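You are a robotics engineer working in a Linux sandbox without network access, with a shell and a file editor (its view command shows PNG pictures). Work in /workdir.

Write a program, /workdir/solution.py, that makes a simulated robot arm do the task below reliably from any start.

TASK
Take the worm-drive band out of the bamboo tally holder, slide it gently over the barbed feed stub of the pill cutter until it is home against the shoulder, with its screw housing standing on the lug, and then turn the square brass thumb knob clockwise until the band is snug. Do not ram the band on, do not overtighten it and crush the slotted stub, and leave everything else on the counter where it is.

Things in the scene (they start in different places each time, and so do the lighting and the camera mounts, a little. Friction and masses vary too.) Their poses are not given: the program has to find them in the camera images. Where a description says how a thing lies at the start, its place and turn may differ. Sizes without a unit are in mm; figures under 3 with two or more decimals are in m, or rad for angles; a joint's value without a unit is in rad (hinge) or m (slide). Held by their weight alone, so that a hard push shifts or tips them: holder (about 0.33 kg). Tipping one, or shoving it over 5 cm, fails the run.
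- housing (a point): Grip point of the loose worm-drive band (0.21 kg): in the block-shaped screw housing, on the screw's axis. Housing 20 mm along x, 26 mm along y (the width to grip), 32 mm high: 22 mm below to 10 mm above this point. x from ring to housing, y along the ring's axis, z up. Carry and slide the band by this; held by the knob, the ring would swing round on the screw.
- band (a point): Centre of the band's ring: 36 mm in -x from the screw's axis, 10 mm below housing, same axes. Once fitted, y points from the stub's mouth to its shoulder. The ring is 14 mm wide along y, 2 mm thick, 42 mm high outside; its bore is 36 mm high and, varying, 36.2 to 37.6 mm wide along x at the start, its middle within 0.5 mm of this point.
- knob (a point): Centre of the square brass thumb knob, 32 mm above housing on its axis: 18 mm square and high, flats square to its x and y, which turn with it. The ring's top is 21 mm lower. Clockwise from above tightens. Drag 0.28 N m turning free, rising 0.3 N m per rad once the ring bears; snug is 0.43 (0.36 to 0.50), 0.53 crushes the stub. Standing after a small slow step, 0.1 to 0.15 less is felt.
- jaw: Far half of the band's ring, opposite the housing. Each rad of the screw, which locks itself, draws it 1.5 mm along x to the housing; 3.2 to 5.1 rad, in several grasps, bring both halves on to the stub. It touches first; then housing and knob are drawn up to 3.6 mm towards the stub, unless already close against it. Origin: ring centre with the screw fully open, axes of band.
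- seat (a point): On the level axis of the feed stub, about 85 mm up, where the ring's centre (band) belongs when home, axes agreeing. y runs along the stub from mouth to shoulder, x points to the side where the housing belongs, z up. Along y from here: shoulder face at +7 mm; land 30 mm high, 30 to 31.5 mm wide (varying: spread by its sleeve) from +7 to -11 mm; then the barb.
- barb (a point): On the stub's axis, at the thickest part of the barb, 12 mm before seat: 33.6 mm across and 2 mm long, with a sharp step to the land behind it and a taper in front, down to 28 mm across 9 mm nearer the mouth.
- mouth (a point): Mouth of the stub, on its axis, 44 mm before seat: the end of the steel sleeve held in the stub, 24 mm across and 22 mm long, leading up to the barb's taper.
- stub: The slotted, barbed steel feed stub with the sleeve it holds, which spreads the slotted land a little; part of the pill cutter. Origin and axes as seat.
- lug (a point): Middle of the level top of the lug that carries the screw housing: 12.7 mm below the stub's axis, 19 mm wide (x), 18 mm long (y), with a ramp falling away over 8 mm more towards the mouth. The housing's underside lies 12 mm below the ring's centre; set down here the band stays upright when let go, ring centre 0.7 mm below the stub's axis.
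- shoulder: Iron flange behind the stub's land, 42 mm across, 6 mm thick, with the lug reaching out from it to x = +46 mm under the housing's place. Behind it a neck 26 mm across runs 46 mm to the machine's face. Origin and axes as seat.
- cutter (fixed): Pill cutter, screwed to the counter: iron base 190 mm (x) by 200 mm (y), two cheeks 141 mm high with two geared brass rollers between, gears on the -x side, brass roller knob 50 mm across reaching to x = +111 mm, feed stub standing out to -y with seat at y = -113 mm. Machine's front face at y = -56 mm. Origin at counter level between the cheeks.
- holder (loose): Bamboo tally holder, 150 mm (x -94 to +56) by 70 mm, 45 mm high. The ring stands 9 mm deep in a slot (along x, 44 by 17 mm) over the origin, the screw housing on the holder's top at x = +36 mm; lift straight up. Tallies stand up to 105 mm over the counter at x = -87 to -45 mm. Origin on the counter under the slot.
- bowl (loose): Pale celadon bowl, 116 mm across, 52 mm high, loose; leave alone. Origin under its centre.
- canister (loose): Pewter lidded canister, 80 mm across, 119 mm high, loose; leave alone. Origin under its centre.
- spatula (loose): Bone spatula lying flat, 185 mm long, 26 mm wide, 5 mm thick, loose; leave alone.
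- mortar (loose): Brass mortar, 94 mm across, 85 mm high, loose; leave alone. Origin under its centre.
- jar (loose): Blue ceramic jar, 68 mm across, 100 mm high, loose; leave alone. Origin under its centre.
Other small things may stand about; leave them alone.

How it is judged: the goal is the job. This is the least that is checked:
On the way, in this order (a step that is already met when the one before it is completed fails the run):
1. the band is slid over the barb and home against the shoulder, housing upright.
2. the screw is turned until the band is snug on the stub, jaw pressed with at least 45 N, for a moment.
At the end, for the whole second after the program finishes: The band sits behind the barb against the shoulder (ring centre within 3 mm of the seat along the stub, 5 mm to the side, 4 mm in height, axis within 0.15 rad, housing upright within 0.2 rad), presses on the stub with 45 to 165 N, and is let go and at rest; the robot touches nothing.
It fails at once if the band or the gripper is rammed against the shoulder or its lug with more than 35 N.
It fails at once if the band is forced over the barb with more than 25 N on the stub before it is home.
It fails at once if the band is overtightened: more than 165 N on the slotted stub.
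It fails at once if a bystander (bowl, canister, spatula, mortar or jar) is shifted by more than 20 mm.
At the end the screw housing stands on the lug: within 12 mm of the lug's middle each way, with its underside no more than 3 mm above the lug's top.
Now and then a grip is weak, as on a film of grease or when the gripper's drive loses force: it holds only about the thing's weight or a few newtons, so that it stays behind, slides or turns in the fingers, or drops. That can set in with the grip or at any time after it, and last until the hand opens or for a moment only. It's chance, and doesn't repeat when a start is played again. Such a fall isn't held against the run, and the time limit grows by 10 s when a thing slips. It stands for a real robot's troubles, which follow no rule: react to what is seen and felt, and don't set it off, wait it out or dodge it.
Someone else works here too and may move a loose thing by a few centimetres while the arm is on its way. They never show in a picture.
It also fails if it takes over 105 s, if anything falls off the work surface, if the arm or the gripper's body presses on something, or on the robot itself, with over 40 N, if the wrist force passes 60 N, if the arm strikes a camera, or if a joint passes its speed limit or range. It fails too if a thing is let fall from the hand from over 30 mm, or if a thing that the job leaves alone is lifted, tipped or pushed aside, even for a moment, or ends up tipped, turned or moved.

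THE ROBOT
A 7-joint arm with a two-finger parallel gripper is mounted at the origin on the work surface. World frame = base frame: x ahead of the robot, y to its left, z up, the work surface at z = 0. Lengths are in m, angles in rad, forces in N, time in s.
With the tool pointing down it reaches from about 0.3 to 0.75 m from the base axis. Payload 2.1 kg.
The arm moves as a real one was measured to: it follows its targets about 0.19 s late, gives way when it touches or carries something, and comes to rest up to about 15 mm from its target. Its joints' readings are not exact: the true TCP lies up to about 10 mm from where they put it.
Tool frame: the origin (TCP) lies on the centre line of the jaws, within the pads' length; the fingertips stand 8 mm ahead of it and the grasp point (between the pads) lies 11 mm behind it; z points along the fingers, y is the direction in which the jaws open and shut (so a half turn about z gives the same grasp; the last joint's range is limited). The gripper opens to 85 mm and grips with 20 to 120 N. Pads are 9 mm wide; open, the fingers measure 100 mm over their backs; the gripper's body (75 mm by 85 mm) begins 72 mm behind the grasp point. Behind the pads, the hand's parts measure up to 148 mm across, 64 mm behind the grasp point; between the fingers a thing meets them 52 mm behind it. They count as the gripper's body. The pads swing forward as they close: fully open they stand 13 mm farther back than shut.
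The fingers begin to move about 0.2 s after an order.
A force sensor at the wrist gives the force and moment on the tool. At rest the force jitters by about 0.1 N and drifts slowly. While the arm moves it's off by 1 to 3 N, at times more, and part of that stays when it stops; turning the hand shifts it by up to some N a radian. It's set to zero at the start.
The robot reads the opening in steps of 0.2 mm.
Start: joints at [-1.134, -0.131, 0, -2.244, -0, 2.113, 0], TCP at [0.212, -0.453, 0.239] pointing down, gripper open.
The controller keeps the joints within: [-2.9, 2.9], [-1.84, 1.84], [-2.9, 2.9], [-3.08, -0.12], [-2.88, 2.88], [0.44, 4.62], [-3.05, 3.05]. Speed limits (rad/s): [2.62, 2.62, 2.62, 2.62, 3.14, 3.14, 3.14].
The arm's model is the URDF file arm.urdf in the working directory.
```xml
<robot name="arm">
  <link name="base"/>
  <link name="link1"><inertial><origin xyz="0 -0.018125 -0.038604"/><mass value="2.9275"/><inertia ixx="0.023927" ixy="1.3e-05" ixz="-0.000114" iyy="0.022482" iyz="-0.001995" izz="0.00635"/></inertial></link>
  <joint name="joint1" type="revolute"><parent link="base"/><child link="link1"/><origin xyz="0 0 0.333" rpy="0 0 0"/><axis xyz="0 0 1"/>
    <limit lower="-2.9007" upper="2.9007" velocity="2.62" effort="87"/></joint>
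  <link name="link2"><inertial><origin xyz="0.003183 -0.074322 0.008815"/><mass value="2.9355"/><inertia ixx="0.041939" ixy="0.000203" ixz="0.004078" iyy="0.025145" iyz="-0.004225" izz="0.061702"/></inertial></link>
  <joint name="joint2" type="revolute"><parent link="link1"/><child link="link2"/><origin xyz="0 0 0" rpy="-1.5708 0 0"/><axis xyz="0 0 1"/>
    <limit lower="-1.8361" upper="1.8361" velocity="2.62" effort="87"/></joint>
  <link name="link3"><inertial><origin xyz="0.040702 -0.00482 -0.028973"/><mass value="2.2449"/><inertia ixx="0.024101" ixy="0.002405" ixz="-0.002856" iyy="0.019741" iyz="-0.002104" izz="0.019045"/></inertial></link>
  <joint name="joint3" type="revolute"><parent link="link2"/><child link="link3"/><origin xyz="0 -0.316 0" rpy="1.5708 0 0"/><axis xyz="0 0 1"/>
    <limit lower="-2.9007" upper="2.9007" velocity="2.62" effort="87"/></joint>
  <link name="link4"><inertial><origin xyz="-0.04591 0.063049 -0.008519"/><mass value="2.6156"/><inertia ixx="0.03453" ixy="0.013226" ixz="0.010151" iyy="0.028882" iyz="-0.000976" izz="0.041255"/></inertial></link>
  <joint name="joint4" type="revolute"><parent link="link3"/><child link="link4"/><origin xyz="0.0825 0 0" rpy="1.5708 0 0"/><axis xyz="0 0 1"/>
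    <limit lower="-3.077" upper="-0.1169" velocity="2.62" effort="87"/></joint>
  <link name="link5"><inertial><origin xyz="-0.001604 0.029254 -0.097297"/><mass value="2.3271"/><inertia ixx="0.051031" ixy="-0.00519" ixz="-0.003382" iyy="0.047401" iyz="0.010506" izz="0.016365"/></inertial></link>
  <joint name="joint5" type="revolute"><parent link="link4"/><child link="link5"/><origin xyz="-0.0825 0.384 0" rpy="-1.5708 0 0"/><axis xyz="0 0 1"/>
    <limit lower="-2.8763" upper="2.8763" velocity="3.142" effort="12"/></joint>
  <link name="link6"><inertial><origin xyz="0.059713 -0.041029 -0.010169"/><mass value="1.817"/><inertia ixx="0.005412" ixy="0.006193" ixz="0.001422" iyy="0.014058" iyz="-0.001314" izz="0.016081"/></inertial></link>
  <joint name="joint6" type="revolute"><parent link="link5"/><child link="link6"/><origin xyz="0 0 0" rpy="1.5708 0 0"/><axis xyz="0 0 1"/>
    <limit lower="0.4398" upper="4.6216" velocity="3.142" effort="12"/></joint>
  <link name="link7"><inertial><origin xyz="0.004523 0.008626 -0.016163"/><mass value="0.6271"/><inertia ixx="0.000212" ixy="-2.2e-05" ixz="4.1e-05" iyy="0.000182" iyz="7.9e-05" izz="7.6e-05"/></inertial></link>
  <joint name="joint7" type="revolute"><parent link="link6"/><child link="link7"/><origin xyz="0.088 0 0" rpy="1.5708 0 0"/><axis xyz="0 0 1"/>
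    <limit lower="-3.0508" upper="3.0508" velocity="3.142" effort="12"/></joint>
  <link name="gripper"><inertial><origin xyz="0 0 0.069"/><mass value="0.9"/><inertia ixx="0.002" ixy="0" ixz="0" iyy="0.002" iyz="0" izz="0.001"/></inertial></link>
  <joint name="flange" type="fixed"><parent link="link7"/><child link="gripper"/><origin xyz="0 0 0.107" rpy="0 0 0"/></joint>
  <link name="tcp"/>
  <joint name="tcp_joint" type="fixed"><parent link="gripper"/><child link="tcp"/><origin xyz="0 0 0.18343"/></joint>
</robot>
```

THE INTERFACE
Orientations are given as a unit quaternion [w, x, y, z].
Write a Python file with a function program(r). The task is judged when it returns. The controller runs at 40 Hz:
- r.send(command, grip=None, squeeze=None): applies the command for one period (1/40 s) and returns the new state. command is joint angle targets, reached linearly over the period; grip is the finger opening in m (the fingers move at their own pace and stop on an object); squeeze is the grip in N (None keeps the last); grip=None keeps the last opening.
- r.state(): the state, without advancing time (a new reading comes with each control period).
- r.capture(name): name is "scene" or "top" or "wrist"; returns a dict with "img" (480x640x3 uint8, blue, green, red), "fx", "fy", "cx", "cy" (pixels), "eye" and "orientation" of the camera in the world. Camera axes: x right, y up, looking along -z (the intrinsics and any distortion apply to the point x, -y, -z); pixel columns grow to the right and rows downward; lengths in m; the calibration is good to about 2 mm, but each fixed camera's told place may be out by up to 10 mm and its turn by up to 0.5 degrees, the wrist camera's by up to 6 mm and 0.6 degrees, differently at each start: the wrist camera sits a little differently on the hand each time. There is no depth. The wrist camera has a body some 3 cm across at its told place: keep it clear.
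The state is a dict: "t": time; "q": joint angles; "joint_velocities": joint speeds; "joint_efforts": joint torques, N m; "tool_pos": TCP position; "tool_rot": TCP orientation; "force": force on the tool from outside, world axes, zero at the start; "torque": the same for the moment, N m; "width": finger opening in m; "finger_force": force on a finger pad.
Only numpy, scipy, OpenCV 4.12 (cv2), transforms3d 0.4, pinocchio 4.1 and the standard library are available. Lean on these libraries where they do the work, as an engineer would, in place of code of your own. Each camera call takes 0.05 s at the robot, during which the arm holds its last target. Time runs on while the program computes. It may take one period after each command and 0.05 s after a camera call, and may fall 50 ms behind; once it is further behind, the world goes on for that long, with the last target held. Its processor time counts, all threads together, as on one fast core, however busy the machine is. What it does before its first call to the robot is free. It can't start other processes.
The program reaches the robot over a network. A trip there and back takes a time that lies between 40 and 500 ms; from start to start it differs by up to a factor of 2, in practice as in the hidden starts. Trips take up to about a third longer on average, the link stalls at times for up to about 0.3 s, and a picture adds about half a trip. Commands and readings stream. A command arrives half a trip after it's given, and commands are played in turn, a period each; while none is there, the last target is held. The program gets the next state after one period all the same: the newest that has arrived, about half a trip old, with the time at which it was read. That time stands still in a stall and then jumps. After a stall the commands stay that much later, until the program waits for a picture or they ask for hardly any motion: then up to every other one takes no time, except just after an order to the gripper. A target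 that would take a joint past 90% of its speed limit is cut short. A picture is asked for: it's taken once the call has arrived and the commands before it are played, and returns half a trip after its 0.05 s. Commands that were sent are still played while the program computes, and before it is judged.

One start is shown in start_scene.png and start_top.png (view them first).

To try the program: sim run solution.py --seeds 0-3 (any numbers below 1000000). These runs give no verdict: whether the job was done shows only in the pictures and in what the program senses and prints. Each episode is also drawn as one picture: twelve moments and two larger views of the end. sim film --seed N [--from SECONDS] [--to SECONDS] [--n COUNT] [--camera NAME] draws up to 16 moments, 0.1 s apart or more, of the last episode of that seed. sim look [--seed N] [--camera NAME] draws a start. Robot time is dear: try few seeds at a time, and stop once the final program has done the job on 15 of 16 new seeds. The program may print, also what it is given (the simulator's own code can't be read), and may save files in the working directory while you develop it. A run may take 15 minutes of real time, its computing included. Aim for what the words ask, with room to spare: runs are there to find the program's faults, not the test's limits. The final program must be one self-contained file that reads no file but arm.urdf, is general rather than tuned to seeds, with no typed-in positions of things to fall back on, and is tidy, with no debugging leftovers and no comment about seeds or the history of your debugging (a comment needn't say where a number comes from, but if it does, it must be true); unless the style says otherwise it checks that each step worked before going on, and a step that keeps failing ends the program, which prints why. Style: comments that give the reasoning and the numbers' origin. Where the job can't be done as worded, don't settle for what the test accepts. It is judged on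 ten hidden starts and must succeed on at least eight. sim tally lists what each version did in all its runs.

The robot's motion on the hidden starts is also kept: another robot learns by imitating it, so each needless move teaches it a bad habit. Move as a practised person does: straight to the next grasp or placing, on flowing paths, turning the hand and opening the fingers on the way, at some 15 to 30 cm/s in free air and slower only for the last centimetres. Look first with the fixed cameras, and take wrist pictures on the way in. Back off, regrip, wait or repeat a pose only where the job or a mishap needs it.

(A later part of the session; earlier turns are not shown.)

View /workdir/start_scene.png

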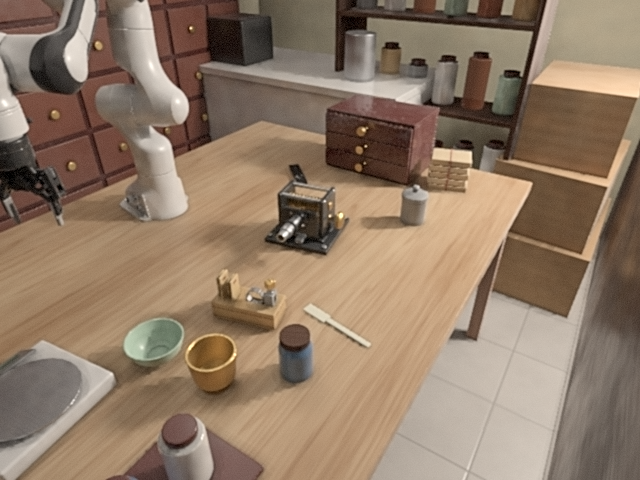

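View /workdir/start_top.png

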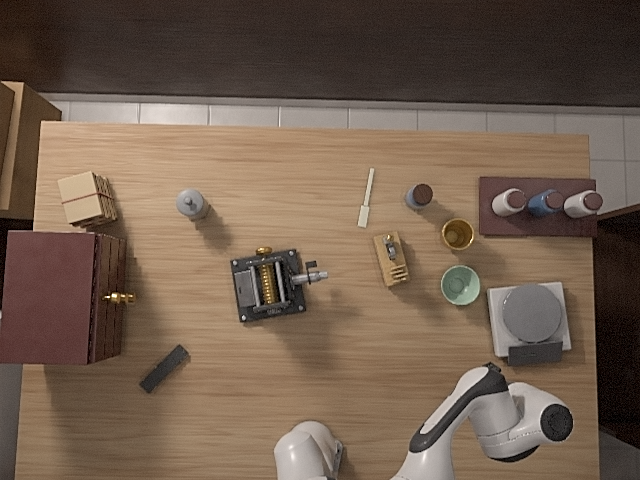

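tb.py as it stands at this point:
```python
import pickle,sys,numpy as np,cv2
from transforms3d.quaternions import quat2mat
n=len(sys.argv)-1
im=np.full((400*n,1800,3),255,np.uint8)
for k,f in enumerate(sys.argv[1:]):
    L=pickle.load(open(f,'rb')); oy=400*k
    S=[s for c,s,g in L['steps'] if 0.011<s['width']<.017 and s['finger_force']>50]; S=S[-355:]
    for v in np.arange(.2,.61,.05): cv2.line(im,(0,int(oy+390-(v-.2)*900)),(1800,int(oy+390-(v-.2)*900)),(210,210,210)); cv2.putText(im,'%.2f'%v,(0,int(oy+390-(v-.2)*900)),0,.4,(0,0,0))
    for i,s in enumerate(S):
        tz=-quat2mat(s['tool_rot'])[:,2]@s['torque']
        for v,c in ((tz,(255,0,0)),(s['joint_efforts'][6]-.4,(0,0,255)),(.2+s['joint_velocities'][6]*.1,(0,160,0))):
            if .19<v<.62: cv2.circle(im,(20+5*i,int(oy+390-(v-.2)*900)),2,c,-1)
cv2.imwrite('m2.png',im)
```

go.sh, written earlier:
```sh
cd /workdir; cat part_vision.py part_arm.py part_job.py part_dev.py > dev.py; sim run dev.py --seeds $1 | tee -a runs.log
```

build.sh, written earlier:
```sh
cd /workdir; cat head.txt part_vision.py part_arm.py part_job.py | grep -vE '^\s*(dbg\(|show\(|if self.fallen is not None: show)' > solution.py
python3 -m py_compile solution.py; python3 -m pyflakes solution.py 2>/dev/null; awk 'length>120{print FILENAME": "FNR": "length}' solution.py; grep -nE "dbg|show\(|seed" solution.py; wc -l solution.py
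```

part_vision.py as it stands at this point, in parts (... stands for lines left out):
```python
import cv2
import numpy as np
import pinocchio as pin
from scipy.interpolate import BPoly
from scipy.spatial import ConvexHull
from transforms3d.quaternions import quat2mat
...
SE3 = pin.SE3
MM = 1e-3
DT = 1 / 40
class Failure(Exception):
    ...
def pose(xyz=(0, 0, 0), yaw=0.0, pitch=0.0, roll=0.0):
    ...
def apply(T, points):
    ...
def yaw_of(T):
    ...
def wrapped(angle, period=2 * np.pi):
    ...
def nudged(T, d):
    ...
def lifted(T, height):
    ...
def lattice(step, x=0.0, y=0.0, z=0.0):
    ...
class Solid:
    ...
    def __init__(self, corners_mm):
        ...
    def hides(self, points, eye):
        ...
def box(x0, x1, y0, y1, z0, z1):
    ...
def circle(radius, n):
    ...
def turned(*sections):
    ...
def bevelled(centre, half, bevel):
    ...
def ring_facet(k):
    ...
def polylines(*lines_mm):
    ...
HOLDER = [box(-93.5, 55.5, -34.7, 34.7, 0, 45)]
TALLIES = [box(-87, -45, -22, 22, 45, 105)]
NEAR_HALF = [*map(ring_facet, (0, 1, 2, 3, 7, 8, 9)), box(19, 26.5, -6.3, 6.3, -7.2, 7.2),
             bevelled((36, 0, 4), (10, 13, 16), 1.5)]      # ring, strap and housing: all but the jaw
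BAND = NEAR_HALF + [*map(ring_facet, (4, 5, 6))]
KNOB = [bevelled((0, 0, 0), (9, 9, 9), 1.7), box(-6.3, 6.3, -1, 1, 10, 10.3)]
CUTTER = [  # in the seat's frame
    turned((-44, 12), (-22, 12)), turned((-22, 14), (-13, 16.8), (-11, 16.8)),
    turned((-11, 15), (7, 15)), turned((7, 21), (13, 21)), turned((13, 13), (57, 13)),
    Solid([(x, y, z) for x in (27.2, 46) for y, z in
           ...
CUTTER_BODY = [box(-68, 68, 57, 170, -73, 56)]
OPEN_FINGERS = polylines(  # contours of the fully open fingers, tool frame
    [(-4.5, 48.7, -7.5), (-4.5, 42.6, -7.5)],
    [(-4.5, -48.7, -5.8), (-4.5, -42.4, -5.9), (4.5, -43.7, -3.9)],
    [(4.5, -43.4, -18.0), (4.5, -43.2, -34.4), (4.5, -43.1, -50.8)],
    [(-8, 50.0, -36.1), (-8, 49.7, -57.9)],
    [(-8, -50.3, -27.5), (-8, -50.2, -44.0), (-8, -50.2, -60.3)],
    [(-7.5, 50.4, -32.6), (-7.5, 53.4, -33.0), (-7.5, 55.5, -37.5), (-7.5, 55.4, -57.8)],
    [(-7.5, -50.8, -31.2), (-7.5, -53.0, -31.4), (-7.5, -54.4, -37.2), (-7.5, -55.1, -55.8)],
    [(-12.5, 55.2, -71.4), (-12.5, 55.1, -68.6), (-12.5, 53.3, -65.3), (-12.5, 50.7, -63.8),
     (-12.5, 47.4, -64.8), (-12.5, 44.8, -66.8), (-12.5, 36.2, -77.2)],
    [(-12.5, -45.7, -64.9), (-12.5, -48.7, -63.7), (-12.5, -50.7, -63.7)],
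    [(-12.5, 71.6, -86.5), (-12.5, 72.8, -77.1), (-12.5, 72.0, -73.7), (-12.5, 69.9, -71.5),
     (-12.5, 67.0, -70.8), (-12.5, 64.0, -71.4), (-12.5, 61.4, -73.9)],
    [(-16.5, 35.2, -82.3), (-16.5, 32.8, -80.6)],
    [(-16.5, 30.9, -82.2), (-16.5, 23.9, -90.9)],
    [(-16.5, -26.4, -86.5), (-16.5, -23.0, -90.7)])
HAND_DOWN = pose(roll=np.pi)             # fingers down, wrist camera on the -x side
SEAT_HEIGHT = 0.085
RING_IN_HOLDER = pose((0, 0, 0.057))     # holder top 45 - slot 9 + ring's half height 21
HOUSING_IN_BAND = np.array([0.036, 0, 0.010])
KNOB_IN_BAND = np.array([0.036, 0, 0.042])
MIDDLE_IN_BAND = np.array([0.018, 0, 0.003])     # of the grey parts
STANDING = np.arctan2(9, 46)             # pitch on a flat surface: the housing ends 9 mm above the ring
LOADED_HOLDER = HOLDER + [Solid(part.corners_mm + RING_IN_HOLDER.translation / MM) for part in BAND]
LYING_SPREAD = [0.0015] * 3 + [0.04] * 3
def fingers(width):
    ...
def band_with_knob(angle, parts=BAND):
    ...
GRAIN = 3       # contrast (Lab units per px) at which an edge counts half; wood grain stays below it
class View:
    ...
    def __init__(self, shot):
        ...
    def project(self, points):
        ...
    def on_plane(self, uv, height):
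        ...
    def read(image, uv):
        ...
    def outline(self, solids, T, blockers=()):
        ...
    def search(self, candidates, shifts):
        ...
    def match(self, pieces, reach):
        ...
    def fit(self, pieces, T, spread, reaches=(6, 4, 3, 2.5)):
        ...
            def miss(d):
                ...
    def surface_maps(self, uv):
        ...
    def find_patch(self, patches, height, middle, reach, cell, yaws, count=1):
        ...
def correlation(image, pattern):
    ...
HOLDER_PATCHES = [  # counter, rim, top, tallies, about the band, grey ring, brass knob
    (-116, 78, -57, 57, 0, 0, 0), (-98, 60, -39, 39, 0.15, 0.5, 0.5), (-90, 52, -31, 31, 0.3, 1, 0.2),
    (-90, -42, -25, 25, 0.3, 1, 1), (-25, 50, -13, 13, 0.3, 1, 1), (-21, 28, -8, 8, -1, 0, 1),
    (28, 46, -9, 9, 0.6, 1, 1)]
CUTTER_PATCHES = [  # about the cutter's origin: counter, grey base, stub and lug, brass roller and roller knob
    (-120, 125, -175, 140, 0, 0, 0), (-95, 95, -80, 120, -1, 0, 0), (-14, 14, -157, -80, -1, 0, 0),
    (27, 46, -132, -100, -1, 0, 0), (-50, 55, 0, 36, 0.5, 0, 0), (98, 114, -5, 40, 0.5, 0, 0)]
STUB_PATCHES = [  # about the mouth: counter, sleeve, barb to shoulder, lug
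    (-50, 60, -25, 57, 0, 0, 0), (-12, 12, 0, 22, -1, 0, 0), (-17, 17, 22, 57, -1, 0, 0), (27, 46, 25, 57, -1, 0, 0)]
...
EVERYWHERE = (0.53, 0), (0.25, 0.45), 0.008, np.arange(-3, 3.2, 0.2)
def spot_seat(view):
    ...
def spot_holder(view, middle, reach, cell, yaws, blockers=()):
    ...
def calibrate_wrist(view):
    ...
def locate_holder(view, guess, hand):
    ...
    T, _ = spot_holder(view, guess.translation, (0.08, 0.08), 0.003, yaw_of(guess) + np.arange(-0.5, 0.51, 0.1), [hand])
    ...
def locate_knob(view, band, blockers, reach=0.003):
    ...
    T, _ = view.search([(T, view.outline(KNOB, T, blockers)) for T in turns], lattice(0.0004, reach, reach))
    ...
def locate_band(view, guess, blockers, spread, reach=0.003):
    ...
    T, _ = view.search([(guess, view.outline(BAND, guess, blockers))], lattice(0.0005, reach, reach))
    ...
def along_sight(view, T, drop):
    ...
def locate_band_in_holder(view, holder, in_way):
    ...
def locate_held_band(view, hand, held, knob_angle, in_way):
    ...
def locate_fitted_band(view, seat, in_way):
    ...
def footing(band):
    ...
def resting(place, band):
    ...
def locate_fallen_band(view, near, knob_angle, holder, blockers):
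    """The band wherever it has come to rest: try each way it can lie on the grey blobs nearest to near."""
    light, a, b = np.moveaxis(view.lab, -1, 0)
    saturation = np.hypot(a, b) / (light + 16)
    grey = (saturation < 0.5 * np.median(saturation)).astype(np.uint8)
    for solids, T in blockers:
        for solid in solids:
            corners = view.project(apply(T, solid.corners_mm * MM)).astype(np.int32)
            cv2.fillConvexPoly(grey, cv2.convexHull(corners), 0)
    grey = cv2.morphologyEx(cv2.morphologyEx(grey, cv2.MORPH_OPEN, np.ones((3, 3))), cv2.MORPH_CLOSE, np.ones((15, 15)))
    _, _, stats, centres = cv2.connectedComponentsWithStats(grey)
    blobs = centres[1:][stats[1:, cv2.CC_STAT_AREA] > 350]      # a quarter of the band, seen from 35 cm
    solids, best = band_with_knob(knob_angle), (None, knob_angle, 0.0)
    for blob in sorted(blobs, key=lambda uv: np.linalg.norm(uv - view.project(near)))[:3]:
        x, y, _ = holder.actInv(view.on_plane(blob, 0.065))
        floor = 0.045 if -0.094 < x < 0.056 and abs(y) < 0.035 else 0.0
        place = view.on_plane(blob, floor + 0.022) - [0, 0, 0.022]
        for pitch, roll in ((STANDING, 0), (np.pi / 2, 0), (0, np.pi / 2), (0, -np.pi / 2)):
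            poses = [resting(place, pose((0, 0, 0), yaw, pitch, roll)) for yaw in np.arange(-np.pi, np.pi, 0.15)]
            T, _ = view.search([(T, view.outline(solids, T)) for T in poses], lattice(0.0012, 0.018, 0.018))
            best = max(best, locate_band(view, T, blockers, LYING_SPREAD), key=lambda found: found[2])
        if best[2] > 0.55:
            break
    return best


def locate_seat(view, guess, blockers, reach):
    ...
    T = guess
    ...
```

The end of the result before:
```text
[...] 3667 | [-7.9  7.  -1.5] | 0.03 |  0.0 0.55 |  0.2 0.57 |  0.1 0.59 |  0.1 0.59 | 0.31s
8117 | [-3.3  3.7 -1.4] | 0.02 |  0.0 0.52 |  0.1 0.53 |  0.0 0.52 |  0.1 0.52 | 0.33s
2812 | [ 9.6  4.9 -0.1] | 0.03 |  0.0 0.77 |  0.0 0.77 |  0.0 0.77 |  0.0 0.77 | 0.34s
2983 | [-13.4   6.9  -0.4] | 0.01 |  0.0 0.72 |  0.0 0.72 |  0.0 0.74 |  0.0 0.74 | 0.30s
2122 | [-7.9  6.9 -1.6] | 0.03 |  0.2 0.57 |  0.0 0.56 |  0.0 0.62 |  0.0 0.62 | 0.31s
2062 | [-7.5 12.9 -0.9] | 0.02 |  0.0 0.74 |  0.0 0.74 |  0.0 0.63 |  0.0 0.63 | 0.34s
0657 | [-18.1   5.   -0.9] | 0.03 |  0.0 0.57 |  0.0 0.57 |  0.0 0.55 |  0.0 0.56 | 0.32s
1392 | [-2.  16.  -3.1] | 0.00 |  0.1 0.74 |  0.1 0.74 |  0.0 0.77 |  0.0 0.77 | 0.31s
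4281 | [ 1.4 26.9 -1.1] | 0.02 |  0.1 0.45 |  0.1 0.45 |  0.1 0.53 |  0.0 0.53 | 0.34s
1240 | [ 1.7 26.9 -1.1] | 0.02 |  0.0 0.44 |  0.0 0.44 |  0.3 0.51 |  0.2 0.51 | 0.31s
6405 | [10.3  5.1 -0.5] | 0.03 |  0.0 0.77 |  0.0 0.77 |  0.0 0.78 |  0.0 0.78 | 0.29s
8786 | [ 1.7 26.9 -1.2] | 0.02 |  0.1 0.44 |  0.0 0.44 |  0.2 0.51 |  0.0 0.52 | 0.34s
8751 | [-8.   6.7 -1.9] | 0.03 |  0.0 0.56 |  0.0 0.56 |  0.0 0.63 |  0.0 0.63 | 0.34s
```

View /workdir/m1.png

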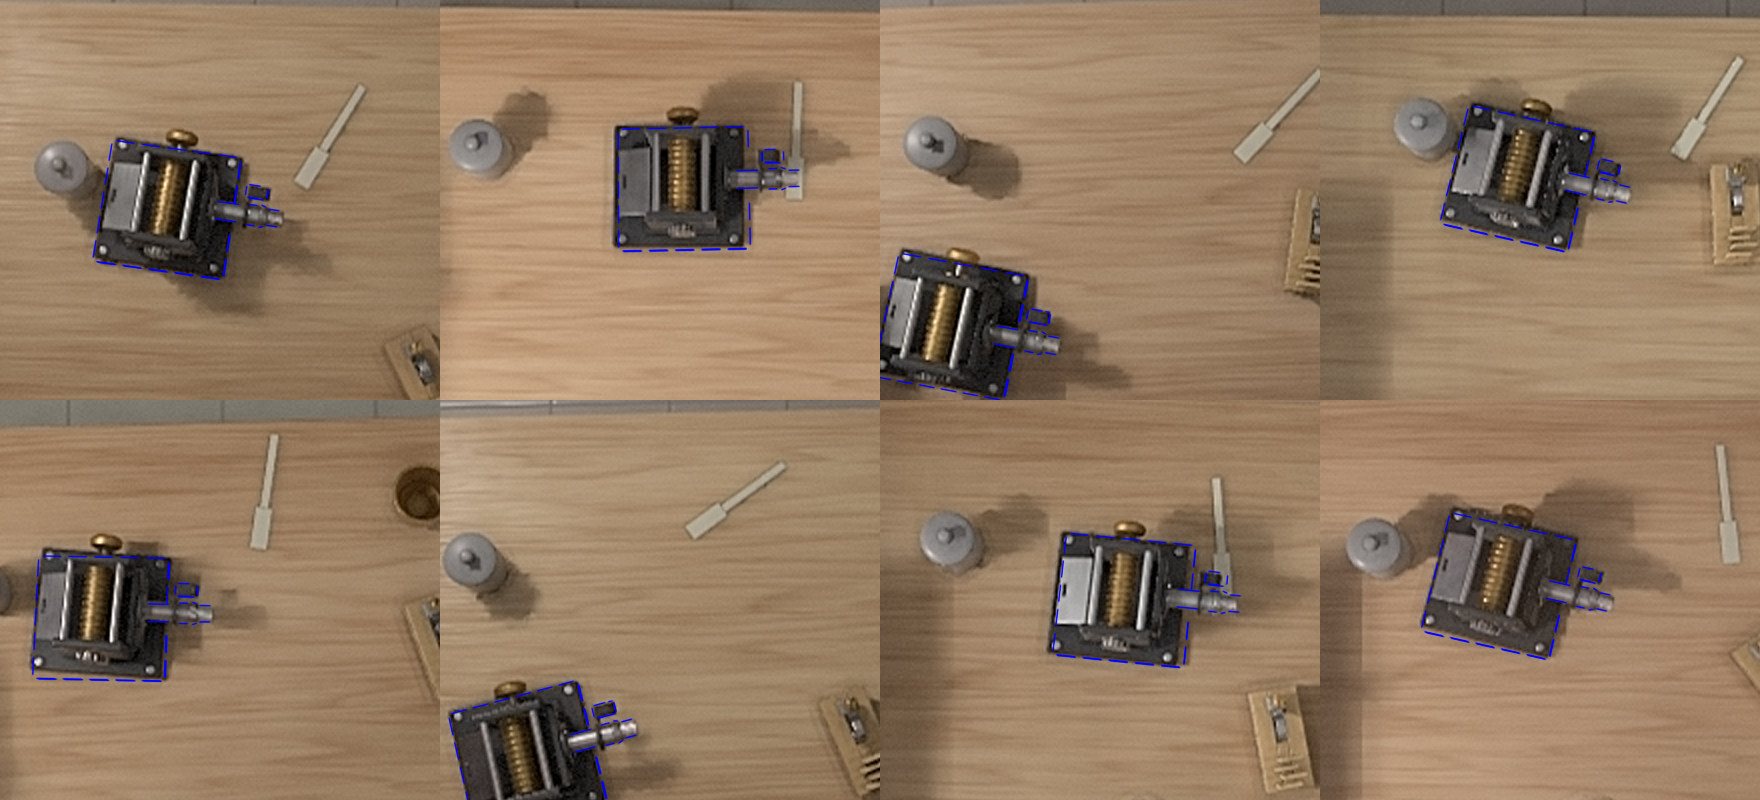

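```bash
cd /workdir && sed -i 's/best = max(best, locate_band(view, T, blockers, LYING_SPREAD)/best = max(best, locate_band(view, T, [], LYING_SPREAD)/' part_vision.py && for s in 202 300 341 316; do sh go.sh $s | grep -v "look err"; done
```

```text
seed 202: ran (28.98 s, 1.86 s of it while the program computed)
  peaks (forces smoothed over 0.04 s; joint_speed as a share of its limit): {'wrist_N': 13.76, 'joint_speed': 0.6}
  printed:
    0.0 survey 0.5737 1.643 0.8464 <421.6 -253.0 0.0|0.000 0.000 -0.570> <461.5 -38.2 85.0|0.000 -0.000 0.120>
    2.6 holder 0.632 <415.4 -262.6 1.3|-0.002 -0.002 -0.562> band 0.7044 <0.6 -0.1 56.4|-0.018 0.002 0.002>
    4.0 holder 0.6009 <416.1 -260.8 0.7|-0.001 -0.006 -0.559> band 0.6656 <0.8 0.1 56.1|-0.017 0.002 0.002>
    6.2 gripped 0.02212 [1.05 0.20 0.71] 100.9
    8.0 held 0.6557 <-36.6 -0.0 5.3|3.135 0.018 0.003>
    8.0 seat 0.5644 <459.9 -43.1 84.5|0.001 -0.002 0.096>
    8.0 rel <4.3 -70.1 45.7|-0.009 -0.015 0.021>
    9.4 held 0.7016 <-36.8 -0.0 5.1|3.137 0.015 0.001>
    9.4 seat 0.508 <459.9 -41.8 84.7|0.003 -0.000 0.098>
    9.4 rel <0.0 -61.3 3.1|-0.002 0.004 -0.002>
    14.1 seat 0.6296 <460.9 -42.1 84.9|-0.008 -0.004 0.096>
    14.1 fitted 0.7351 <-1.5 -0.3 -0.8|-0.014 0.009 0.013> 2.823
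    16.0 knob 0.01398 [0.14 0.74 -3.35] 92.33 -1.323
    22.4 turned 4.218 0.07954 0.7675 2.895
    22.4 seat 0.6312 <459.6 -41.9 85.3|0.004 0.000 0.095>
    22.4 fitted 0.8051 <-4.2 -0.2 -1.3|-0.015 0.007 -0.007> 1.782
    24.6 knob 0.01398 [1.28 -0.23 -3.04] 93.32 1.279
    26.3 turned 4.295 0.142 0.8434 1.392
    27.1 seat 0.6457 <460.4 -44.1 85.9|-0.007 0.000 0.096>
    27.1 fitted 0.773 <-3.8 -0.3 -0.9|-0.011 0.000 -0.016> 1.692
    Done: snug after 4.3 rad, 0.14 N m above the free drag, 0.3 mm from the shoulder
    d/run_224959888.pkl
seed 202 drawn, picture: /workdir/pics/film_37_202.png
1 run
seed 300: ran (26.97 s, 1.74 s of it while the program computed)
  peaks (forces smoothed over 0.04 s; joint_speed as a share of its limit): {'wrist_N': 14.32, 'joint_speed': 0.6}
  printed:
    0.0 survey 0.5088 1.561 0.7162 <400.9 -218.8 0.0|0.000 -0.000 0.080> <463.0 -41.6 85.0|0.000 0.000 -0.080>
    3.0 holder 0.553 <407.5 -229.0 1.9|0.001 0.003 0.091> band 0.5707 <-1.1 0.6 58.2|-0.013 0.010 0.001>
    4.4 holder 0.5556 <408.2 -227.2 0.8|0.003 0.002 0.094> band 0.568 <-0.2 0.9 56.3|-0.018 0.010 -0.008>
    6.6 gripped 0.02212 [1.22 0.30 0.80] 101
    8.0 held 0.6493 <-36.0 -0.3 4.4|3.138 0.003 0.001>
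    8.0 seat 0.4813 <470.2 -49.0 84.0|0.005 -0.004 -0.126>
    8.0 rel <-2.8 -68.6 47.8|-0.008 0.001 0.043>
    9.2 held 0.6671 <-36.1 -0.2 4.4|3.132 0.001 0.005>
    9.2 seat 0.3927 <470.1 -47.9 84.7|0.002 0.003 -0.122>
    9.2 rel <-0.3 -61.0 2.0|-0.009 0.000 -0.009>
    13.7 seat 0.5446 <470.6 -48.9 85.7|-0.002 -0.005 -0.124>
    13.7 fitted 0.7933 <-1.4 -0.6 -0.6|-0.020 0.015 0.028> 2.689
    16.5 knob 0.01363 [-0.42 0.37 -3.57] 100.9 -2.798
    24.4 turned 4.871 0.1351 0.8141 2.073
    25.2 seat 0.6474 <470.3 -51.9 85.0|-0.005 -0.006 -0.126>
    25.2 fitted 0.7466 <-4.0 -0.5 -0.6|-0.010 -0.002 0.002> 0.9925
    Done: snug after 4.9 rad, 0.14 N m above the free drag, 0.5 mm from the shoulder
    d/run_225004814.pkl
seed 300 drawn, picture: /workdir/pics/film_38_300.png
1 run
seed 341: ran (26.37 s, 1.77 s of it while the program computed)
  peaks (forces smoothed over 0.04 s; joint_speed as a share of its limit): {'wrist_N': 13.25, 'joint_speed': 0.6}
  printed:
    0.0 survey 0.8488 1.568 0.7349 <639.5 -122.1 0.0|0.000 -0.000 0.230> <547.4 -13.7 85.0|0.000 -0.000 0.200>
    4.1 holder 0.5972 <641.3 -134.1 2.9|-0.001 0.002 0.251> band 0.6828 <0.3 -0.4 54.7|-0.026 0.000 0.006>
    5.5 holder 0.635 <641.3 -132.3 1.8|-0.001 0.003 0.254> band 0.6039 <0.4 0.1 55.3|-0.024 -0.003 0.002>
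    7.8 gripped 0.0223 [0.48 0.35 0.55] 100.6
    9.1 held 0.7144 <-35.7 -0.2 4.7|3.127 0.003 0.003>
    9.1 seat 0.5058 <543.2 -27.0 85.2|0.002 -0.001 0.206>
    9.1 rel <8.2 -63.0 43.3|-0.017 0.003 -0.010>
    10.4 held 0.6728 <-35.7 -0.2 4.8|3.126 0.003 0.004>
    10.4 seat 0.459 <542.9 -25.6 85.0|0.002 0.000 0.203>
    10.4 rel <-0.5 -62.6 1.4|-0.002 0.002 0.000>
    15.0 seat 0.6506 <543.5 -26.1 85.6|-0.005 -0.003 0.207>
    15.0 fitted 0.7779 <-2.2 -0.1 -0.8|-0.016 0.012 0.011> 2.728
    17.7 knob 0.01363 [-0.60 0.14 -3.44] 100 -2.758
    23.7 turned 3.891 0.1364 0.8339 1.133
    24.5 seat 0.6807 <544.1 -28.1 86.5|-0.005 -0.005 0.206>
    24.5 fitted 0.6982 <-3.6 -0.3 -1.1|-0.004 -0.003 -0.012> 2.04
    Done: snug after 3.9 rad, 0.14 N m above the free drag, 0.3 mm from the shoulder
    d/run_225047560.pkl
seed 341 drawn, picture: /workdir/pics/film_39_341.png
1 run
seed 316: ran (25.42 s, 1.87 s of it while the program computed)
  peaks (forces smoothed over 0.04 s; joint_speed as a share of its limit): {'wrist_N': 12.98, 'joint_speed': 0.6}
  printed:
    0.0 survey 0.8182 1.37 0.7774 <460.0 -303.6 0.0|0.000 -0.000 0.310> <661.5 -60.9 85.0|0.000 -0.000 0.040>
    3.2 holder 0.5736 <470.0 -315.4 3.4|-0.001 0.006 0.297> band 0.6637 <0.8 -0.4 54.8|-0.018 0.008 0.003>
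    4.7 holder 0.622 <470.6 -314.0 2.5|-0.003 0.004 0.300> band 0.5843 <1.3 -0.1 53.8|-0.014 0.016 0.008>
    7.0 gripped 0.02266 [0.75 0.61 0.18] 91.69
    8.9 held 0.6023 <-35.3 -0.1 4.1|3.123 -0.001 -0.006>
    8.9 seat 0.4969 <674.4 -63.1 84.4|-0.001 -0.004 0.003>
    8.9 rel <-9.2 -72.0 46.7|-0.016 0.004 0.042>
    10.3 held 0.5732 <-35.3 0.0 4.5|3.118 -0.006 -0.008>
    10.3 seat 0.4452 <674.2 -61.8 84.8|0.002 -0.002 0.004>
    10.3 rel <0.1 -61.1 1.6|-0.008 0.008 -0.001>
    14.9 seat 0.5841 <674.5 -62.5 86.3|0.007 0.001 0.001>
    14.9 fitted 0.6881 <-2.1 -0.1 -1.2|-0.030 -0.003 0.005> 2.347
    17.3 knob 0.01398 [-0.22 0.39 -4.22] 92.74 -2.441
    22.9 turned 3.766 0.1363 0.8398 1.325
    23.7 seat 0.6899 <674.9 -65.5 86.9|-0.019 -0.007 0.004>
    23.7 fitted 0.6929 <-3.9 -0.7 -0.9|-0.005 0.009 -0.006> 1.769
    Done: snug after 3.8 rad, 0.14 N m above the free drag, 0.7 mm from the shoulder
    d/run_225089695.pkl
seed 316 drawn, picture: /workdir/pics/film_40_316.png
1 run
```

```bash
cd /workdir && python3 tb.py d/run_224959888.pkl d/run_225004814.pkl; sh build.sh; sim run solution.py --seeds 500-503 | tee -a runs.log
```

View /workdir/m2.png

```text
1182 solution.py
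seed 500: ran (26.42 s, 1.69 s of it while the program computed)
  peaks (forces smoothed over 0.04 s; joint_speed as a share of its limit): {'wrist_N': 13.14, 'joint_speed': 0.61}
  printed:
    Done: snug after 4.2 rad, 0.14 N m above the free drag, 0.6 mm from the shoulder
seed 501: ran (28.05 s, 1.68 s of it while the program computed)
  peaks (forces smoothed over 0.04 s; joint_speed as a share of its limit): {'wrist_N': 13.07, 'joint_speed': 0.58}
  printed:
    Done: snug after 4.8 rad, 0.14 N m above the free drag, 0.4 mm from the shoulder
seed 502: ran (27.55 s, 1.68 s of it while the program computed)
  peaks (forces smoothed over 0.04 s; joint_speed as a share of its limit): {'wrist_N': 13.53, 'joint_speed': 0.59}
  printed:
    Done: snug after 4.2 rad, 0.14 N m above the free drag, 0.4 mm from the shoulder
seed 503: ran (29.82 s, 1.71 s of it while the program computed)
  peaks (forces smoothed over 0.04 s; joint_speed as a share of its limit): {'wrist_N': 12.91, 'joint_speed': 0.59}
  printed:
    Done: snug after 4.7 rad, 0.14 N m above the free drag, 0.2 mm from the shoulder
seed 500 drawn, picture: /workdir/pics/film_44_500.png
seed 501 drawn, picture: /workdir/pics/film_44_501.png
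seed 502 drawn, picture: /workdir/pics/film_44_502.png
seed 503 drawn, picture: /workdir/pics/film_44_503.png
4 run
```

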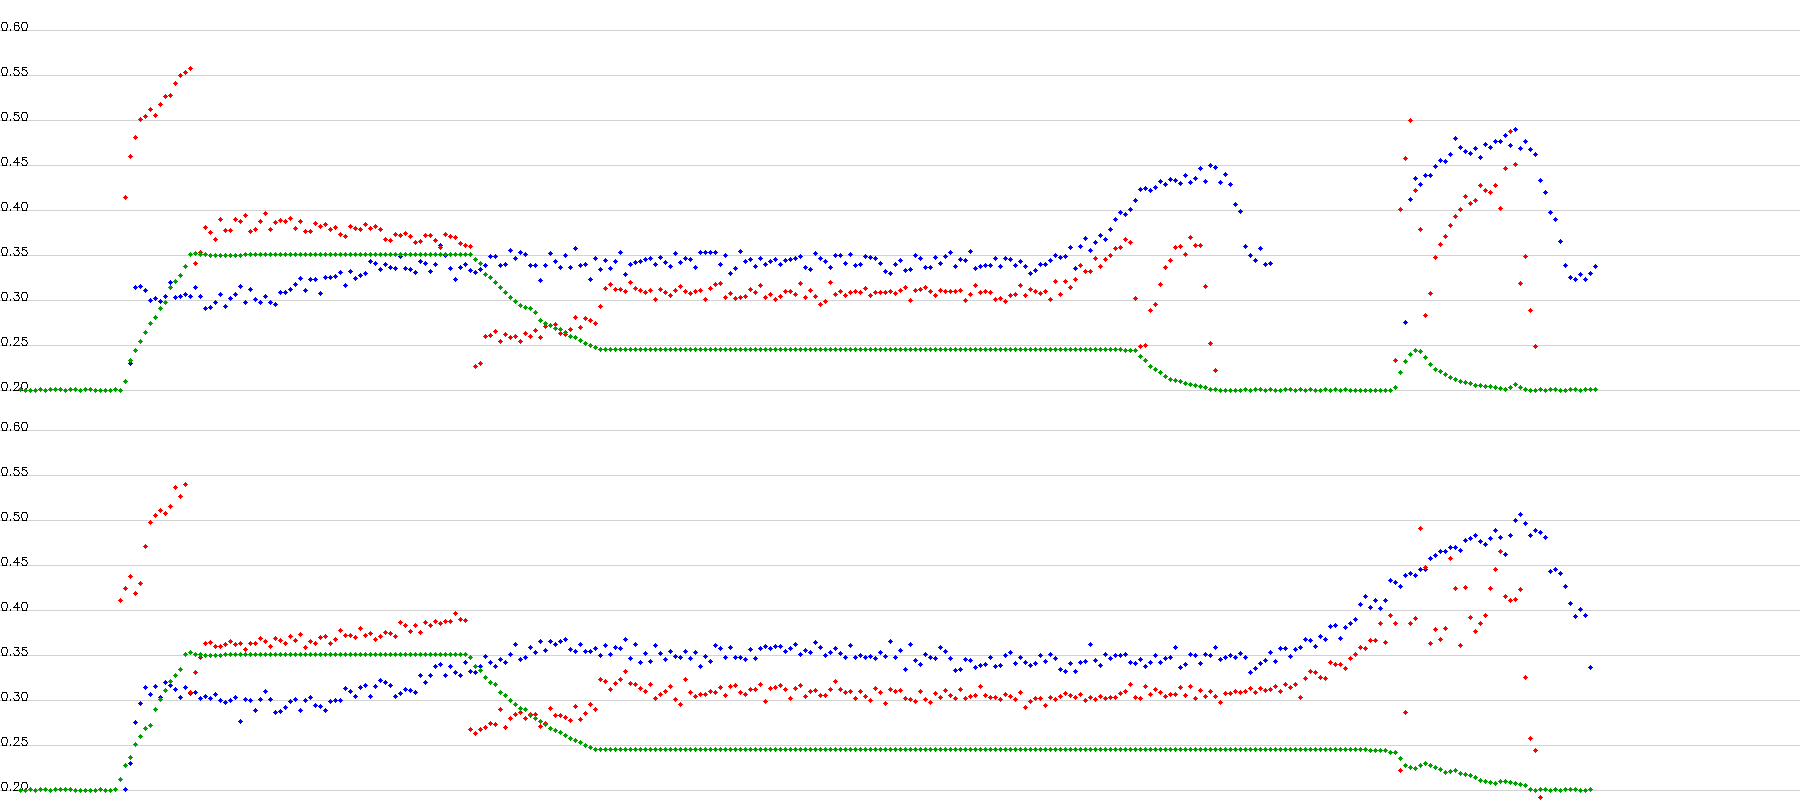

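```bash
cd /workdir && sim run solution.py --seeds 504-509 | tee -a runs.log
```

```text
seed 504: ran (27.44 s, 1.68 s of it while the program computed)
  peaks (forces smoothed over 0.04 s; joint_speed as a share of its limit): {'wrist_N': 13.44, 'joint_speed': 0.61}
  printed:
    Done: snug after 4.6 rad, 0.14 N m above the free drag, 0.4 mm from the shoulder
seed 505: ran (28.62 s, 1.57 s of it while the program computed)
  peaks (forces smoothed over 0.04 s; joint_speed as a share of its limit): {'wrist_N': 12.21, 'joint_speed': 0.59}
  printed:
    Done: snug after 4.5 rad, 0.14 N m above the free drag, 0.2 mm from the shoulder
seed 506: ran (29.32 s, 1.64 s of it while the program computed)
  peaks (forces smoothed over 0.04 s; joint_speed as a share of its limit): {'wrist_N': 13.93, 'joint_speed': 0.61}
  printed:
    Done: snug after 4.3 rad, 0.14 N m above the free drag, 0.5 mm from the shoulder
seed 507: ran (28.37 s, 1.72 s of it while the program computed)
  peaks (forces smoothed over 0.04 s; joint_speed as a share of its limit): {'wrist_N': 13.52, 'joint_speed': 0.6}
  printed:
    Done: snug after 4.2 rad, 0.14 N m above the free drag, 0.3 mm from the shoulder
seed 508: ran (25.17 s, 1.76 s of it while the program computed)
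  peaks (forces smoothed over 0.04 s; joint_speed as a share of its limit): {'wrist_N': 13.04, 'joint_speed': 0.6}
  printed:
    Done: snug after 4.1 rad, 0.14 N m above the free drag, 0.6 mm from the shoulder
seed 509: ran (28.68 s, 1.68 s of it while the program computed)
  peaks (forces smoothed over 0.04 s; joint_speed as a share of its limit): {'wrist_N': 13.64, 'joint_speed': 0.61}
  printed:
    Done: snug after 4.8 rad, 0.14 N m above the free drag, 0.6 mm from the shoulder
seed 504 drawn, picture: /workdir/pics/film_50_504.png
seed 505 drawn, picture: /workdir/pics/film_50_505.png
seed 506 drawn, picture: /workdir/pics/film_50_506.png
seed 507 drawn, picture: /workdir/pics/film_50_507.png
seed 508 drawn, picture: /workdir/pics/film_50_508.png
seed 509 drawn, picture: /workdir/pics/film_50_509.png
6 run
```

```bash
cd /workdir && sim run solution.py --seeds 510-515 | tee -a runs.log; python3 - <<'EOF'
import cv2,glob,numpy as np
ims=[]
for s in range(500,516):
    im=cv2.imread(sorted(glob.glob(f'/workdir/pics/film_*_{s}.png'))[-1])[675:,:600]; im=im[100:430,130:530].copy(); cv2.putText(im,str(s),(5,25),0,.8,(0,0,255),2); ims.append(im)
cv2.imwrite('/workdir/m1.png',np.vstack([np.hstack(ims[i:i+4]) for i in range(0,16,4)]))
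ims=[]
for s in range(500,516):
    im=cv2.imread(sorted(glob.glob(f'/workdir/pics/film_*_{s}.png'))[-1]); a,b=im[:225,:300],im[450:675,900:1200]; ims.append(np.hstack([a[50:,20:250],b[50:,20:250]]))
cv2.imwrite('/workdir/m2.png',np.vstack([np.hstack(ims[i:i+4]) for i in range(0,16,4)]))
EOF
```

View /workdir/m1.png

View /workdir/m2.png

```text
seed 510: ran (26.07 s, 1.68 s of it while the program computed)
  peaks (forces smoothed over 0.04 s; joint_speed as a share of its limit): {'wrist_N': 13.86, 'joint_speed': 0.61}
  printed:
    Done: snug after 3.8 rad, 0.14 N m above the free drag, 0.5 mm from the shoulder
seed 511: ran (28.37 s, 1.71 s of it while the program computed)
  peaks (forces smoothed over 0.04 s; joint_speed as a share of its limit): {'wrist_N': 13.29, 'joint_speed': 0.6}
  printed:
    Done: snug after 4.4 rad, 0.14 N m above the free drag, 0.4 mm from the shoulder
seed 512: ran (26.49 s, 1.64 s of it while the program computed)
  peaks (forces smoothed over 0.04 s; joint_speed as a share of its limit): {'wrist_N': 13.96, 'joint_speed': 0.6}
  printed:
    Done: snug after 4.1 rad, 0.14 N m above the free drag, 0.4 mm from the shoulder
seed 513: ran (29.27 s, 1.69 s of it while the program computed)
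  peaks (forces smoothed over 0.04 s; joint_speed as a share of its limit): {'wrist_N': 13.49, 'joint_speed': 0.6}
  printed:
    Done: snug after 4.4 rad, 0.14 N m above the free drag, 0.3 mm from the shoulder
seed 514: ran (31.77 s, 1.72 s of it while the program computed)
  peaks (forces smoothed over 0.04 s; joint_speed as a share of its limit): {'wrist_N': 13.36, 'joint_speed': 0.6}
  printed:
    Done: snug after 5.0 rad, 0.14 N m above the free drag, 0.3 mm from the shoulder
seed 515: ran (27.93 s, 1.69 s of it while the program computed)
  peaks (forces smoothed over 0.04 s; joint_speed as a share of its limit): {'wrist_N': 12.56, 'joint_speed': 0.59}
  printed:
    Done: snug after 4.6 rad, 0.14 N m above the free drag, 0.3 mm from the shoulder
seed 510 drawn, picture: /workdir/pics/film_56_510.png
seed 511 drawn, picture: /workdir/pics/film_56_511.png
seed 512 drawn, picture: /workdir/pics/film_56_512.png
seed 513 drawn, picture: /workdir/pics/film_56_513.png
seed 514 drawn, picture: /workdir/pics/film_56_514.png
seed 515 drawn, picture: /workdir/pics/film_56_515.png
6 run
```

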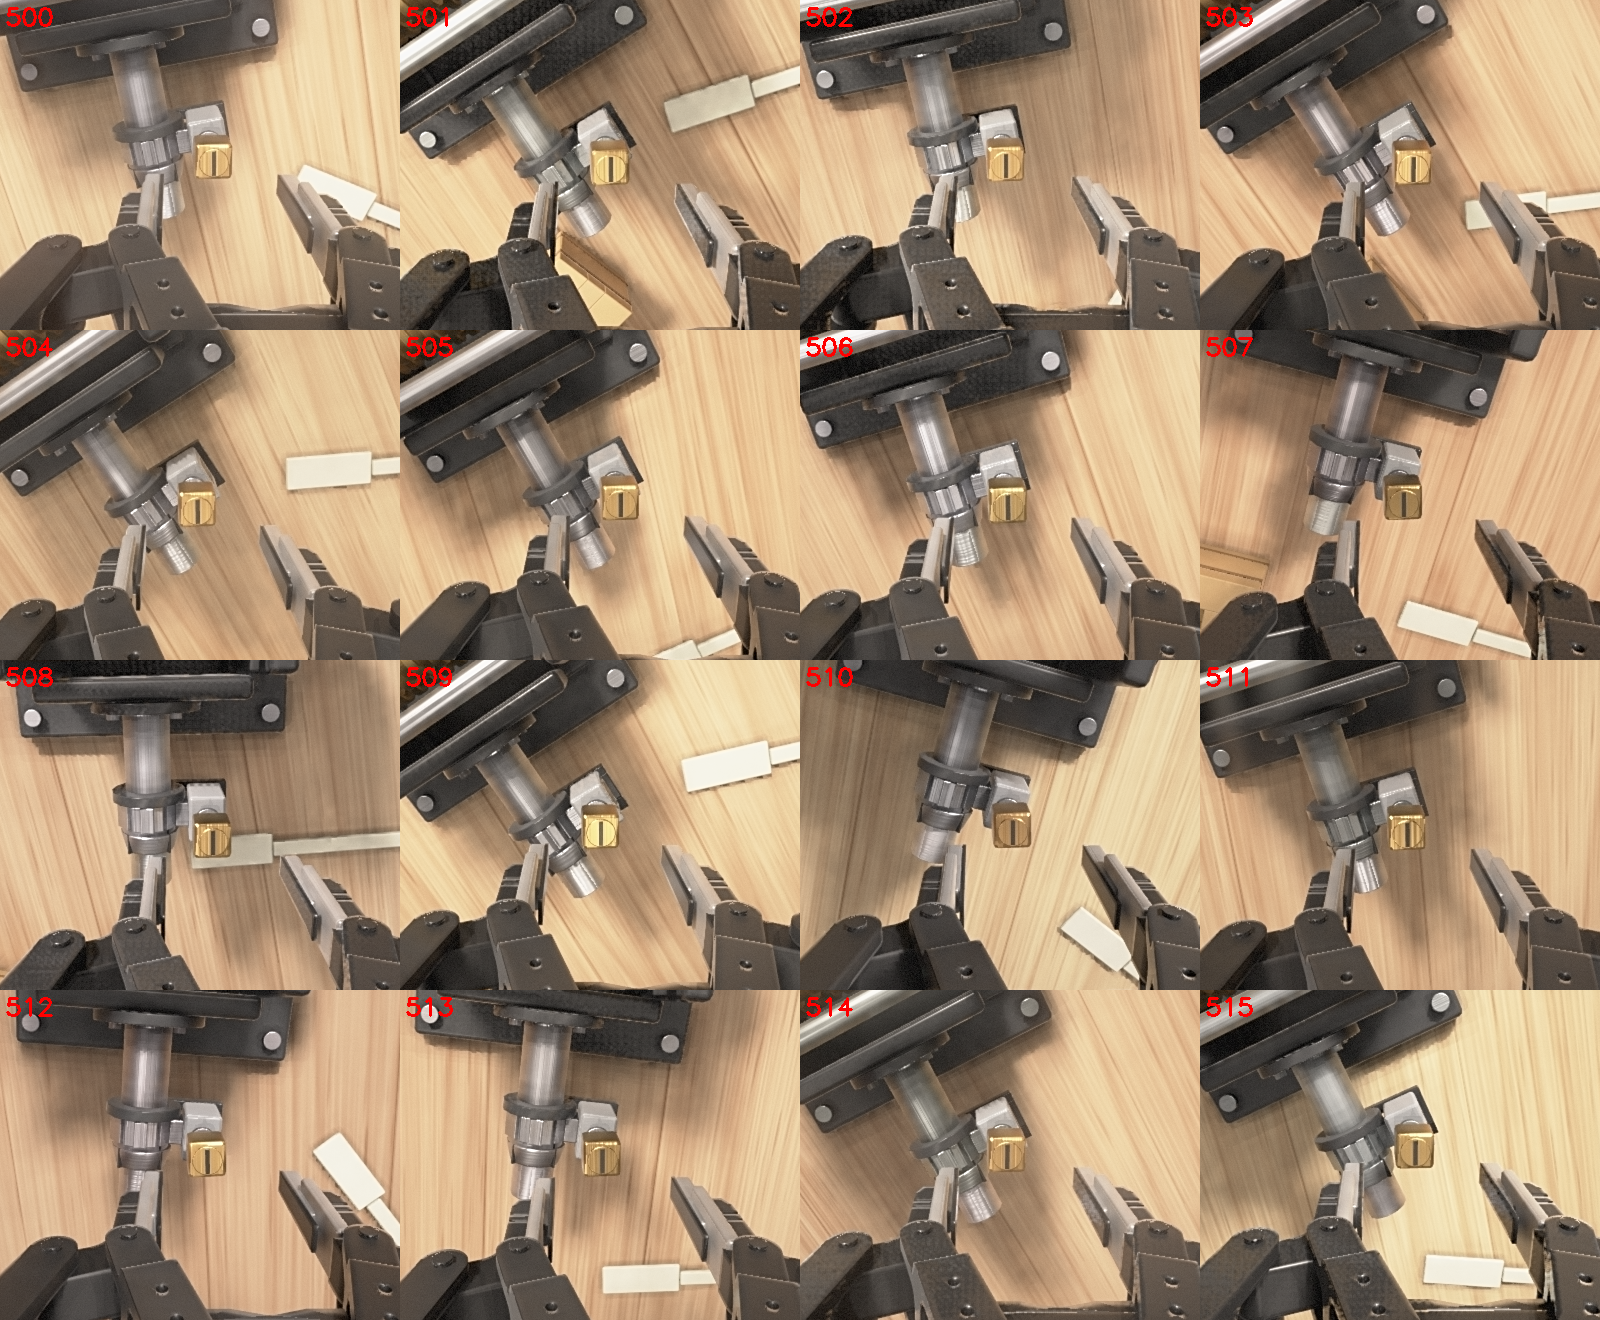

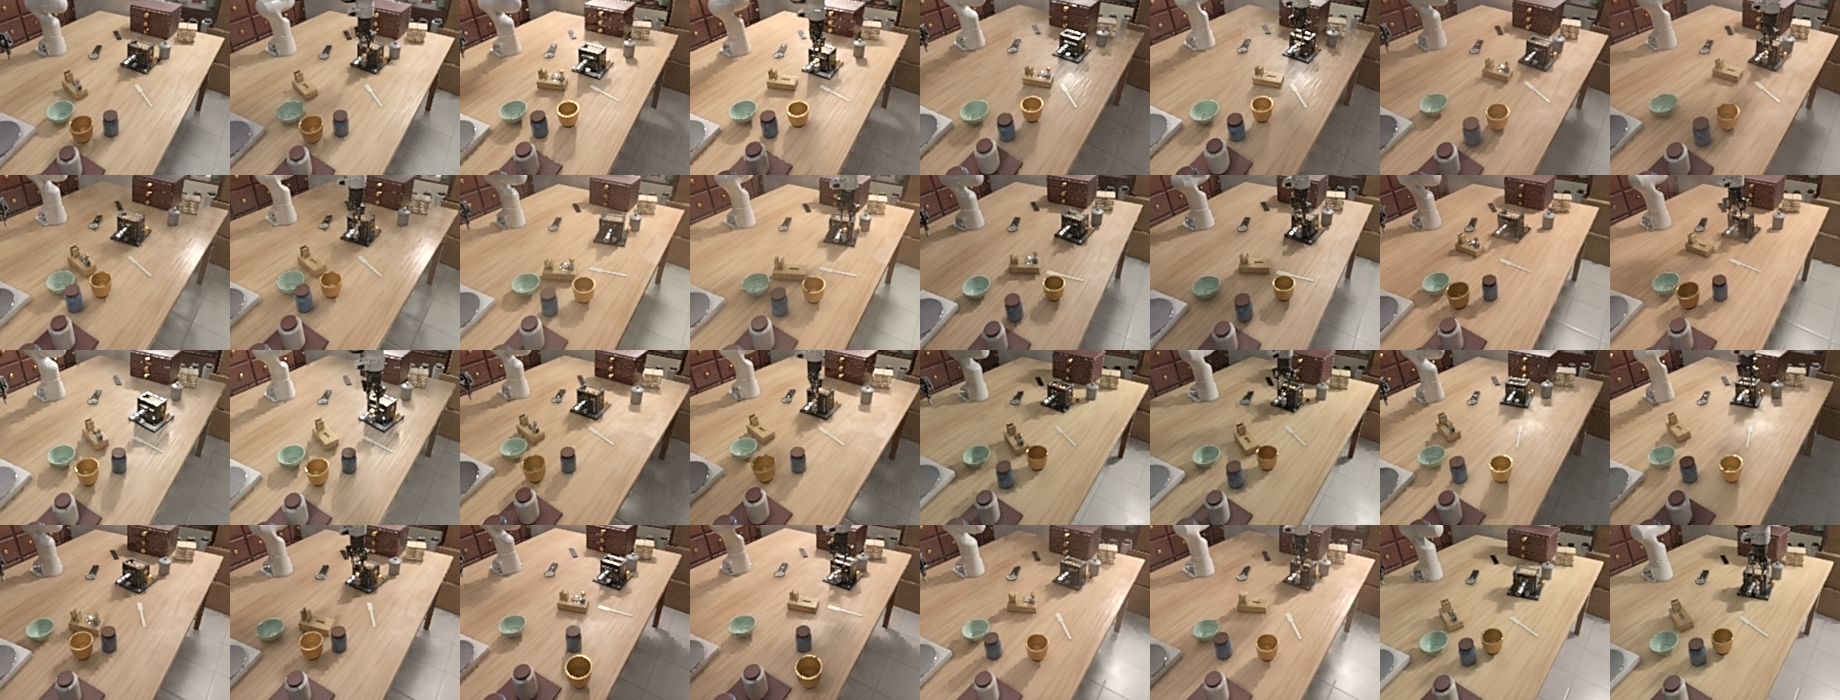

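```bash
cd /workdir && python3 - <<'EOF'
import ast,re
s=open('solution.py').read(); t=ast.parse(s)
names=[n.name for n in ast.walk(t) if isinstance(n,(ast.FunctionDef,ast.ClassDef))]+[n.id for n in ast.walk(t) if isinstance(n,ast.Name) and isinstance(n.ctx,ast.Store)]
print('used once:',[n for n in set(names) if len(re.findall(r'\b%s\b'%n,s))<2])
EOF
grep -nE "open\(|pickle|print\(" solution.py; sim tally
```

```text
used once: ['program']
684:    def open(self, opening=OPENING):
785:                print("Trying again:", why)
901:                arm.open(opening)
902:            print("Trying again: no firm hold on the band")
972:                arm.open()
977:                    arm.open()
980:            print("Trying again: the ring did not go home")
1017:                print("Trying again:", why)
1031:        arm.open()
1095:        arm.open(opening)
1114:            arm.open()
1120:                print("Trying again: no firm hold on the knob")
1129:        print(f"Done: snug after {turned:.1f} rad, {gauge.rise:.2f} N m above the free drag, "
1182:        print("Stopped:", why)
versions 1-7: 16 runs
version 8, emu.py: 1 runs, on seeds 10; peak wrist force 16 N, highest fall 0 mm, largest shift of a thing to be left alone 1 mm
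version 9, emu.py: 1 runs, on seeds 11; peak wrist force 6 N, highest fall 85 mm, largest shift of a thing to be left alone 0 mm
version 10, emu.py: 1 runs, on seeds 12; peak wrist force 5 N, highest fall 84 mm, largest shift of a thing to be left alone 0 mm
version 11, emu.py: 2 runs, on seeds 11-12; peak wrist force 42 N, highest fall 104 mm, largest shift of a thing to be left alone 0 mm
version 12, emu.py: 1 runs, on seeds 12; peak wrist force 14 N, highest fall 103 mm, largest shift of a thing to be left alone 1 mm
version 13, solution.py: 4 runs, on seeds 100-103; peak wrist force 15 N, highest fall 0 mm, largest shift of a thing to be left alone 0 mm
version 14, dev.py: 1 runs, on seeds 103; peak wrist force 14 N, highest fall 0 mm, largest shift of a thing to be left alone 0 mm
version 15, dev.py: 2 runs, on seeds 9,103; peak wrist force 13 N, highest fall 0 mm, largest shift of a thing to be left alone 0 mm
version 16, dev.py: 3 runs, on seeds 6,103,202; peak wrist force 13 N, highest fall 0 mm, largest shift of a thing to be left alone 0 mm
version 17, solution.py: 4 runs, on seeds 200-203; peak wrist force 14 N, highest fall 0 mm, largest shift of a thing to be left alone 0 mm
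version 18, dev.py: 4 runs, on seeds 202,300,316,341; peak wrist force 14 N, highest fall 0 mm, largest shift of a thing to be left alone 0 mm
version 19, solution.py as it stands: 16 runs, on seeds 500-515; peak wrist force 14 N, highest fall 0 mm, largest shift of a thing to be left alone 0 mm
```

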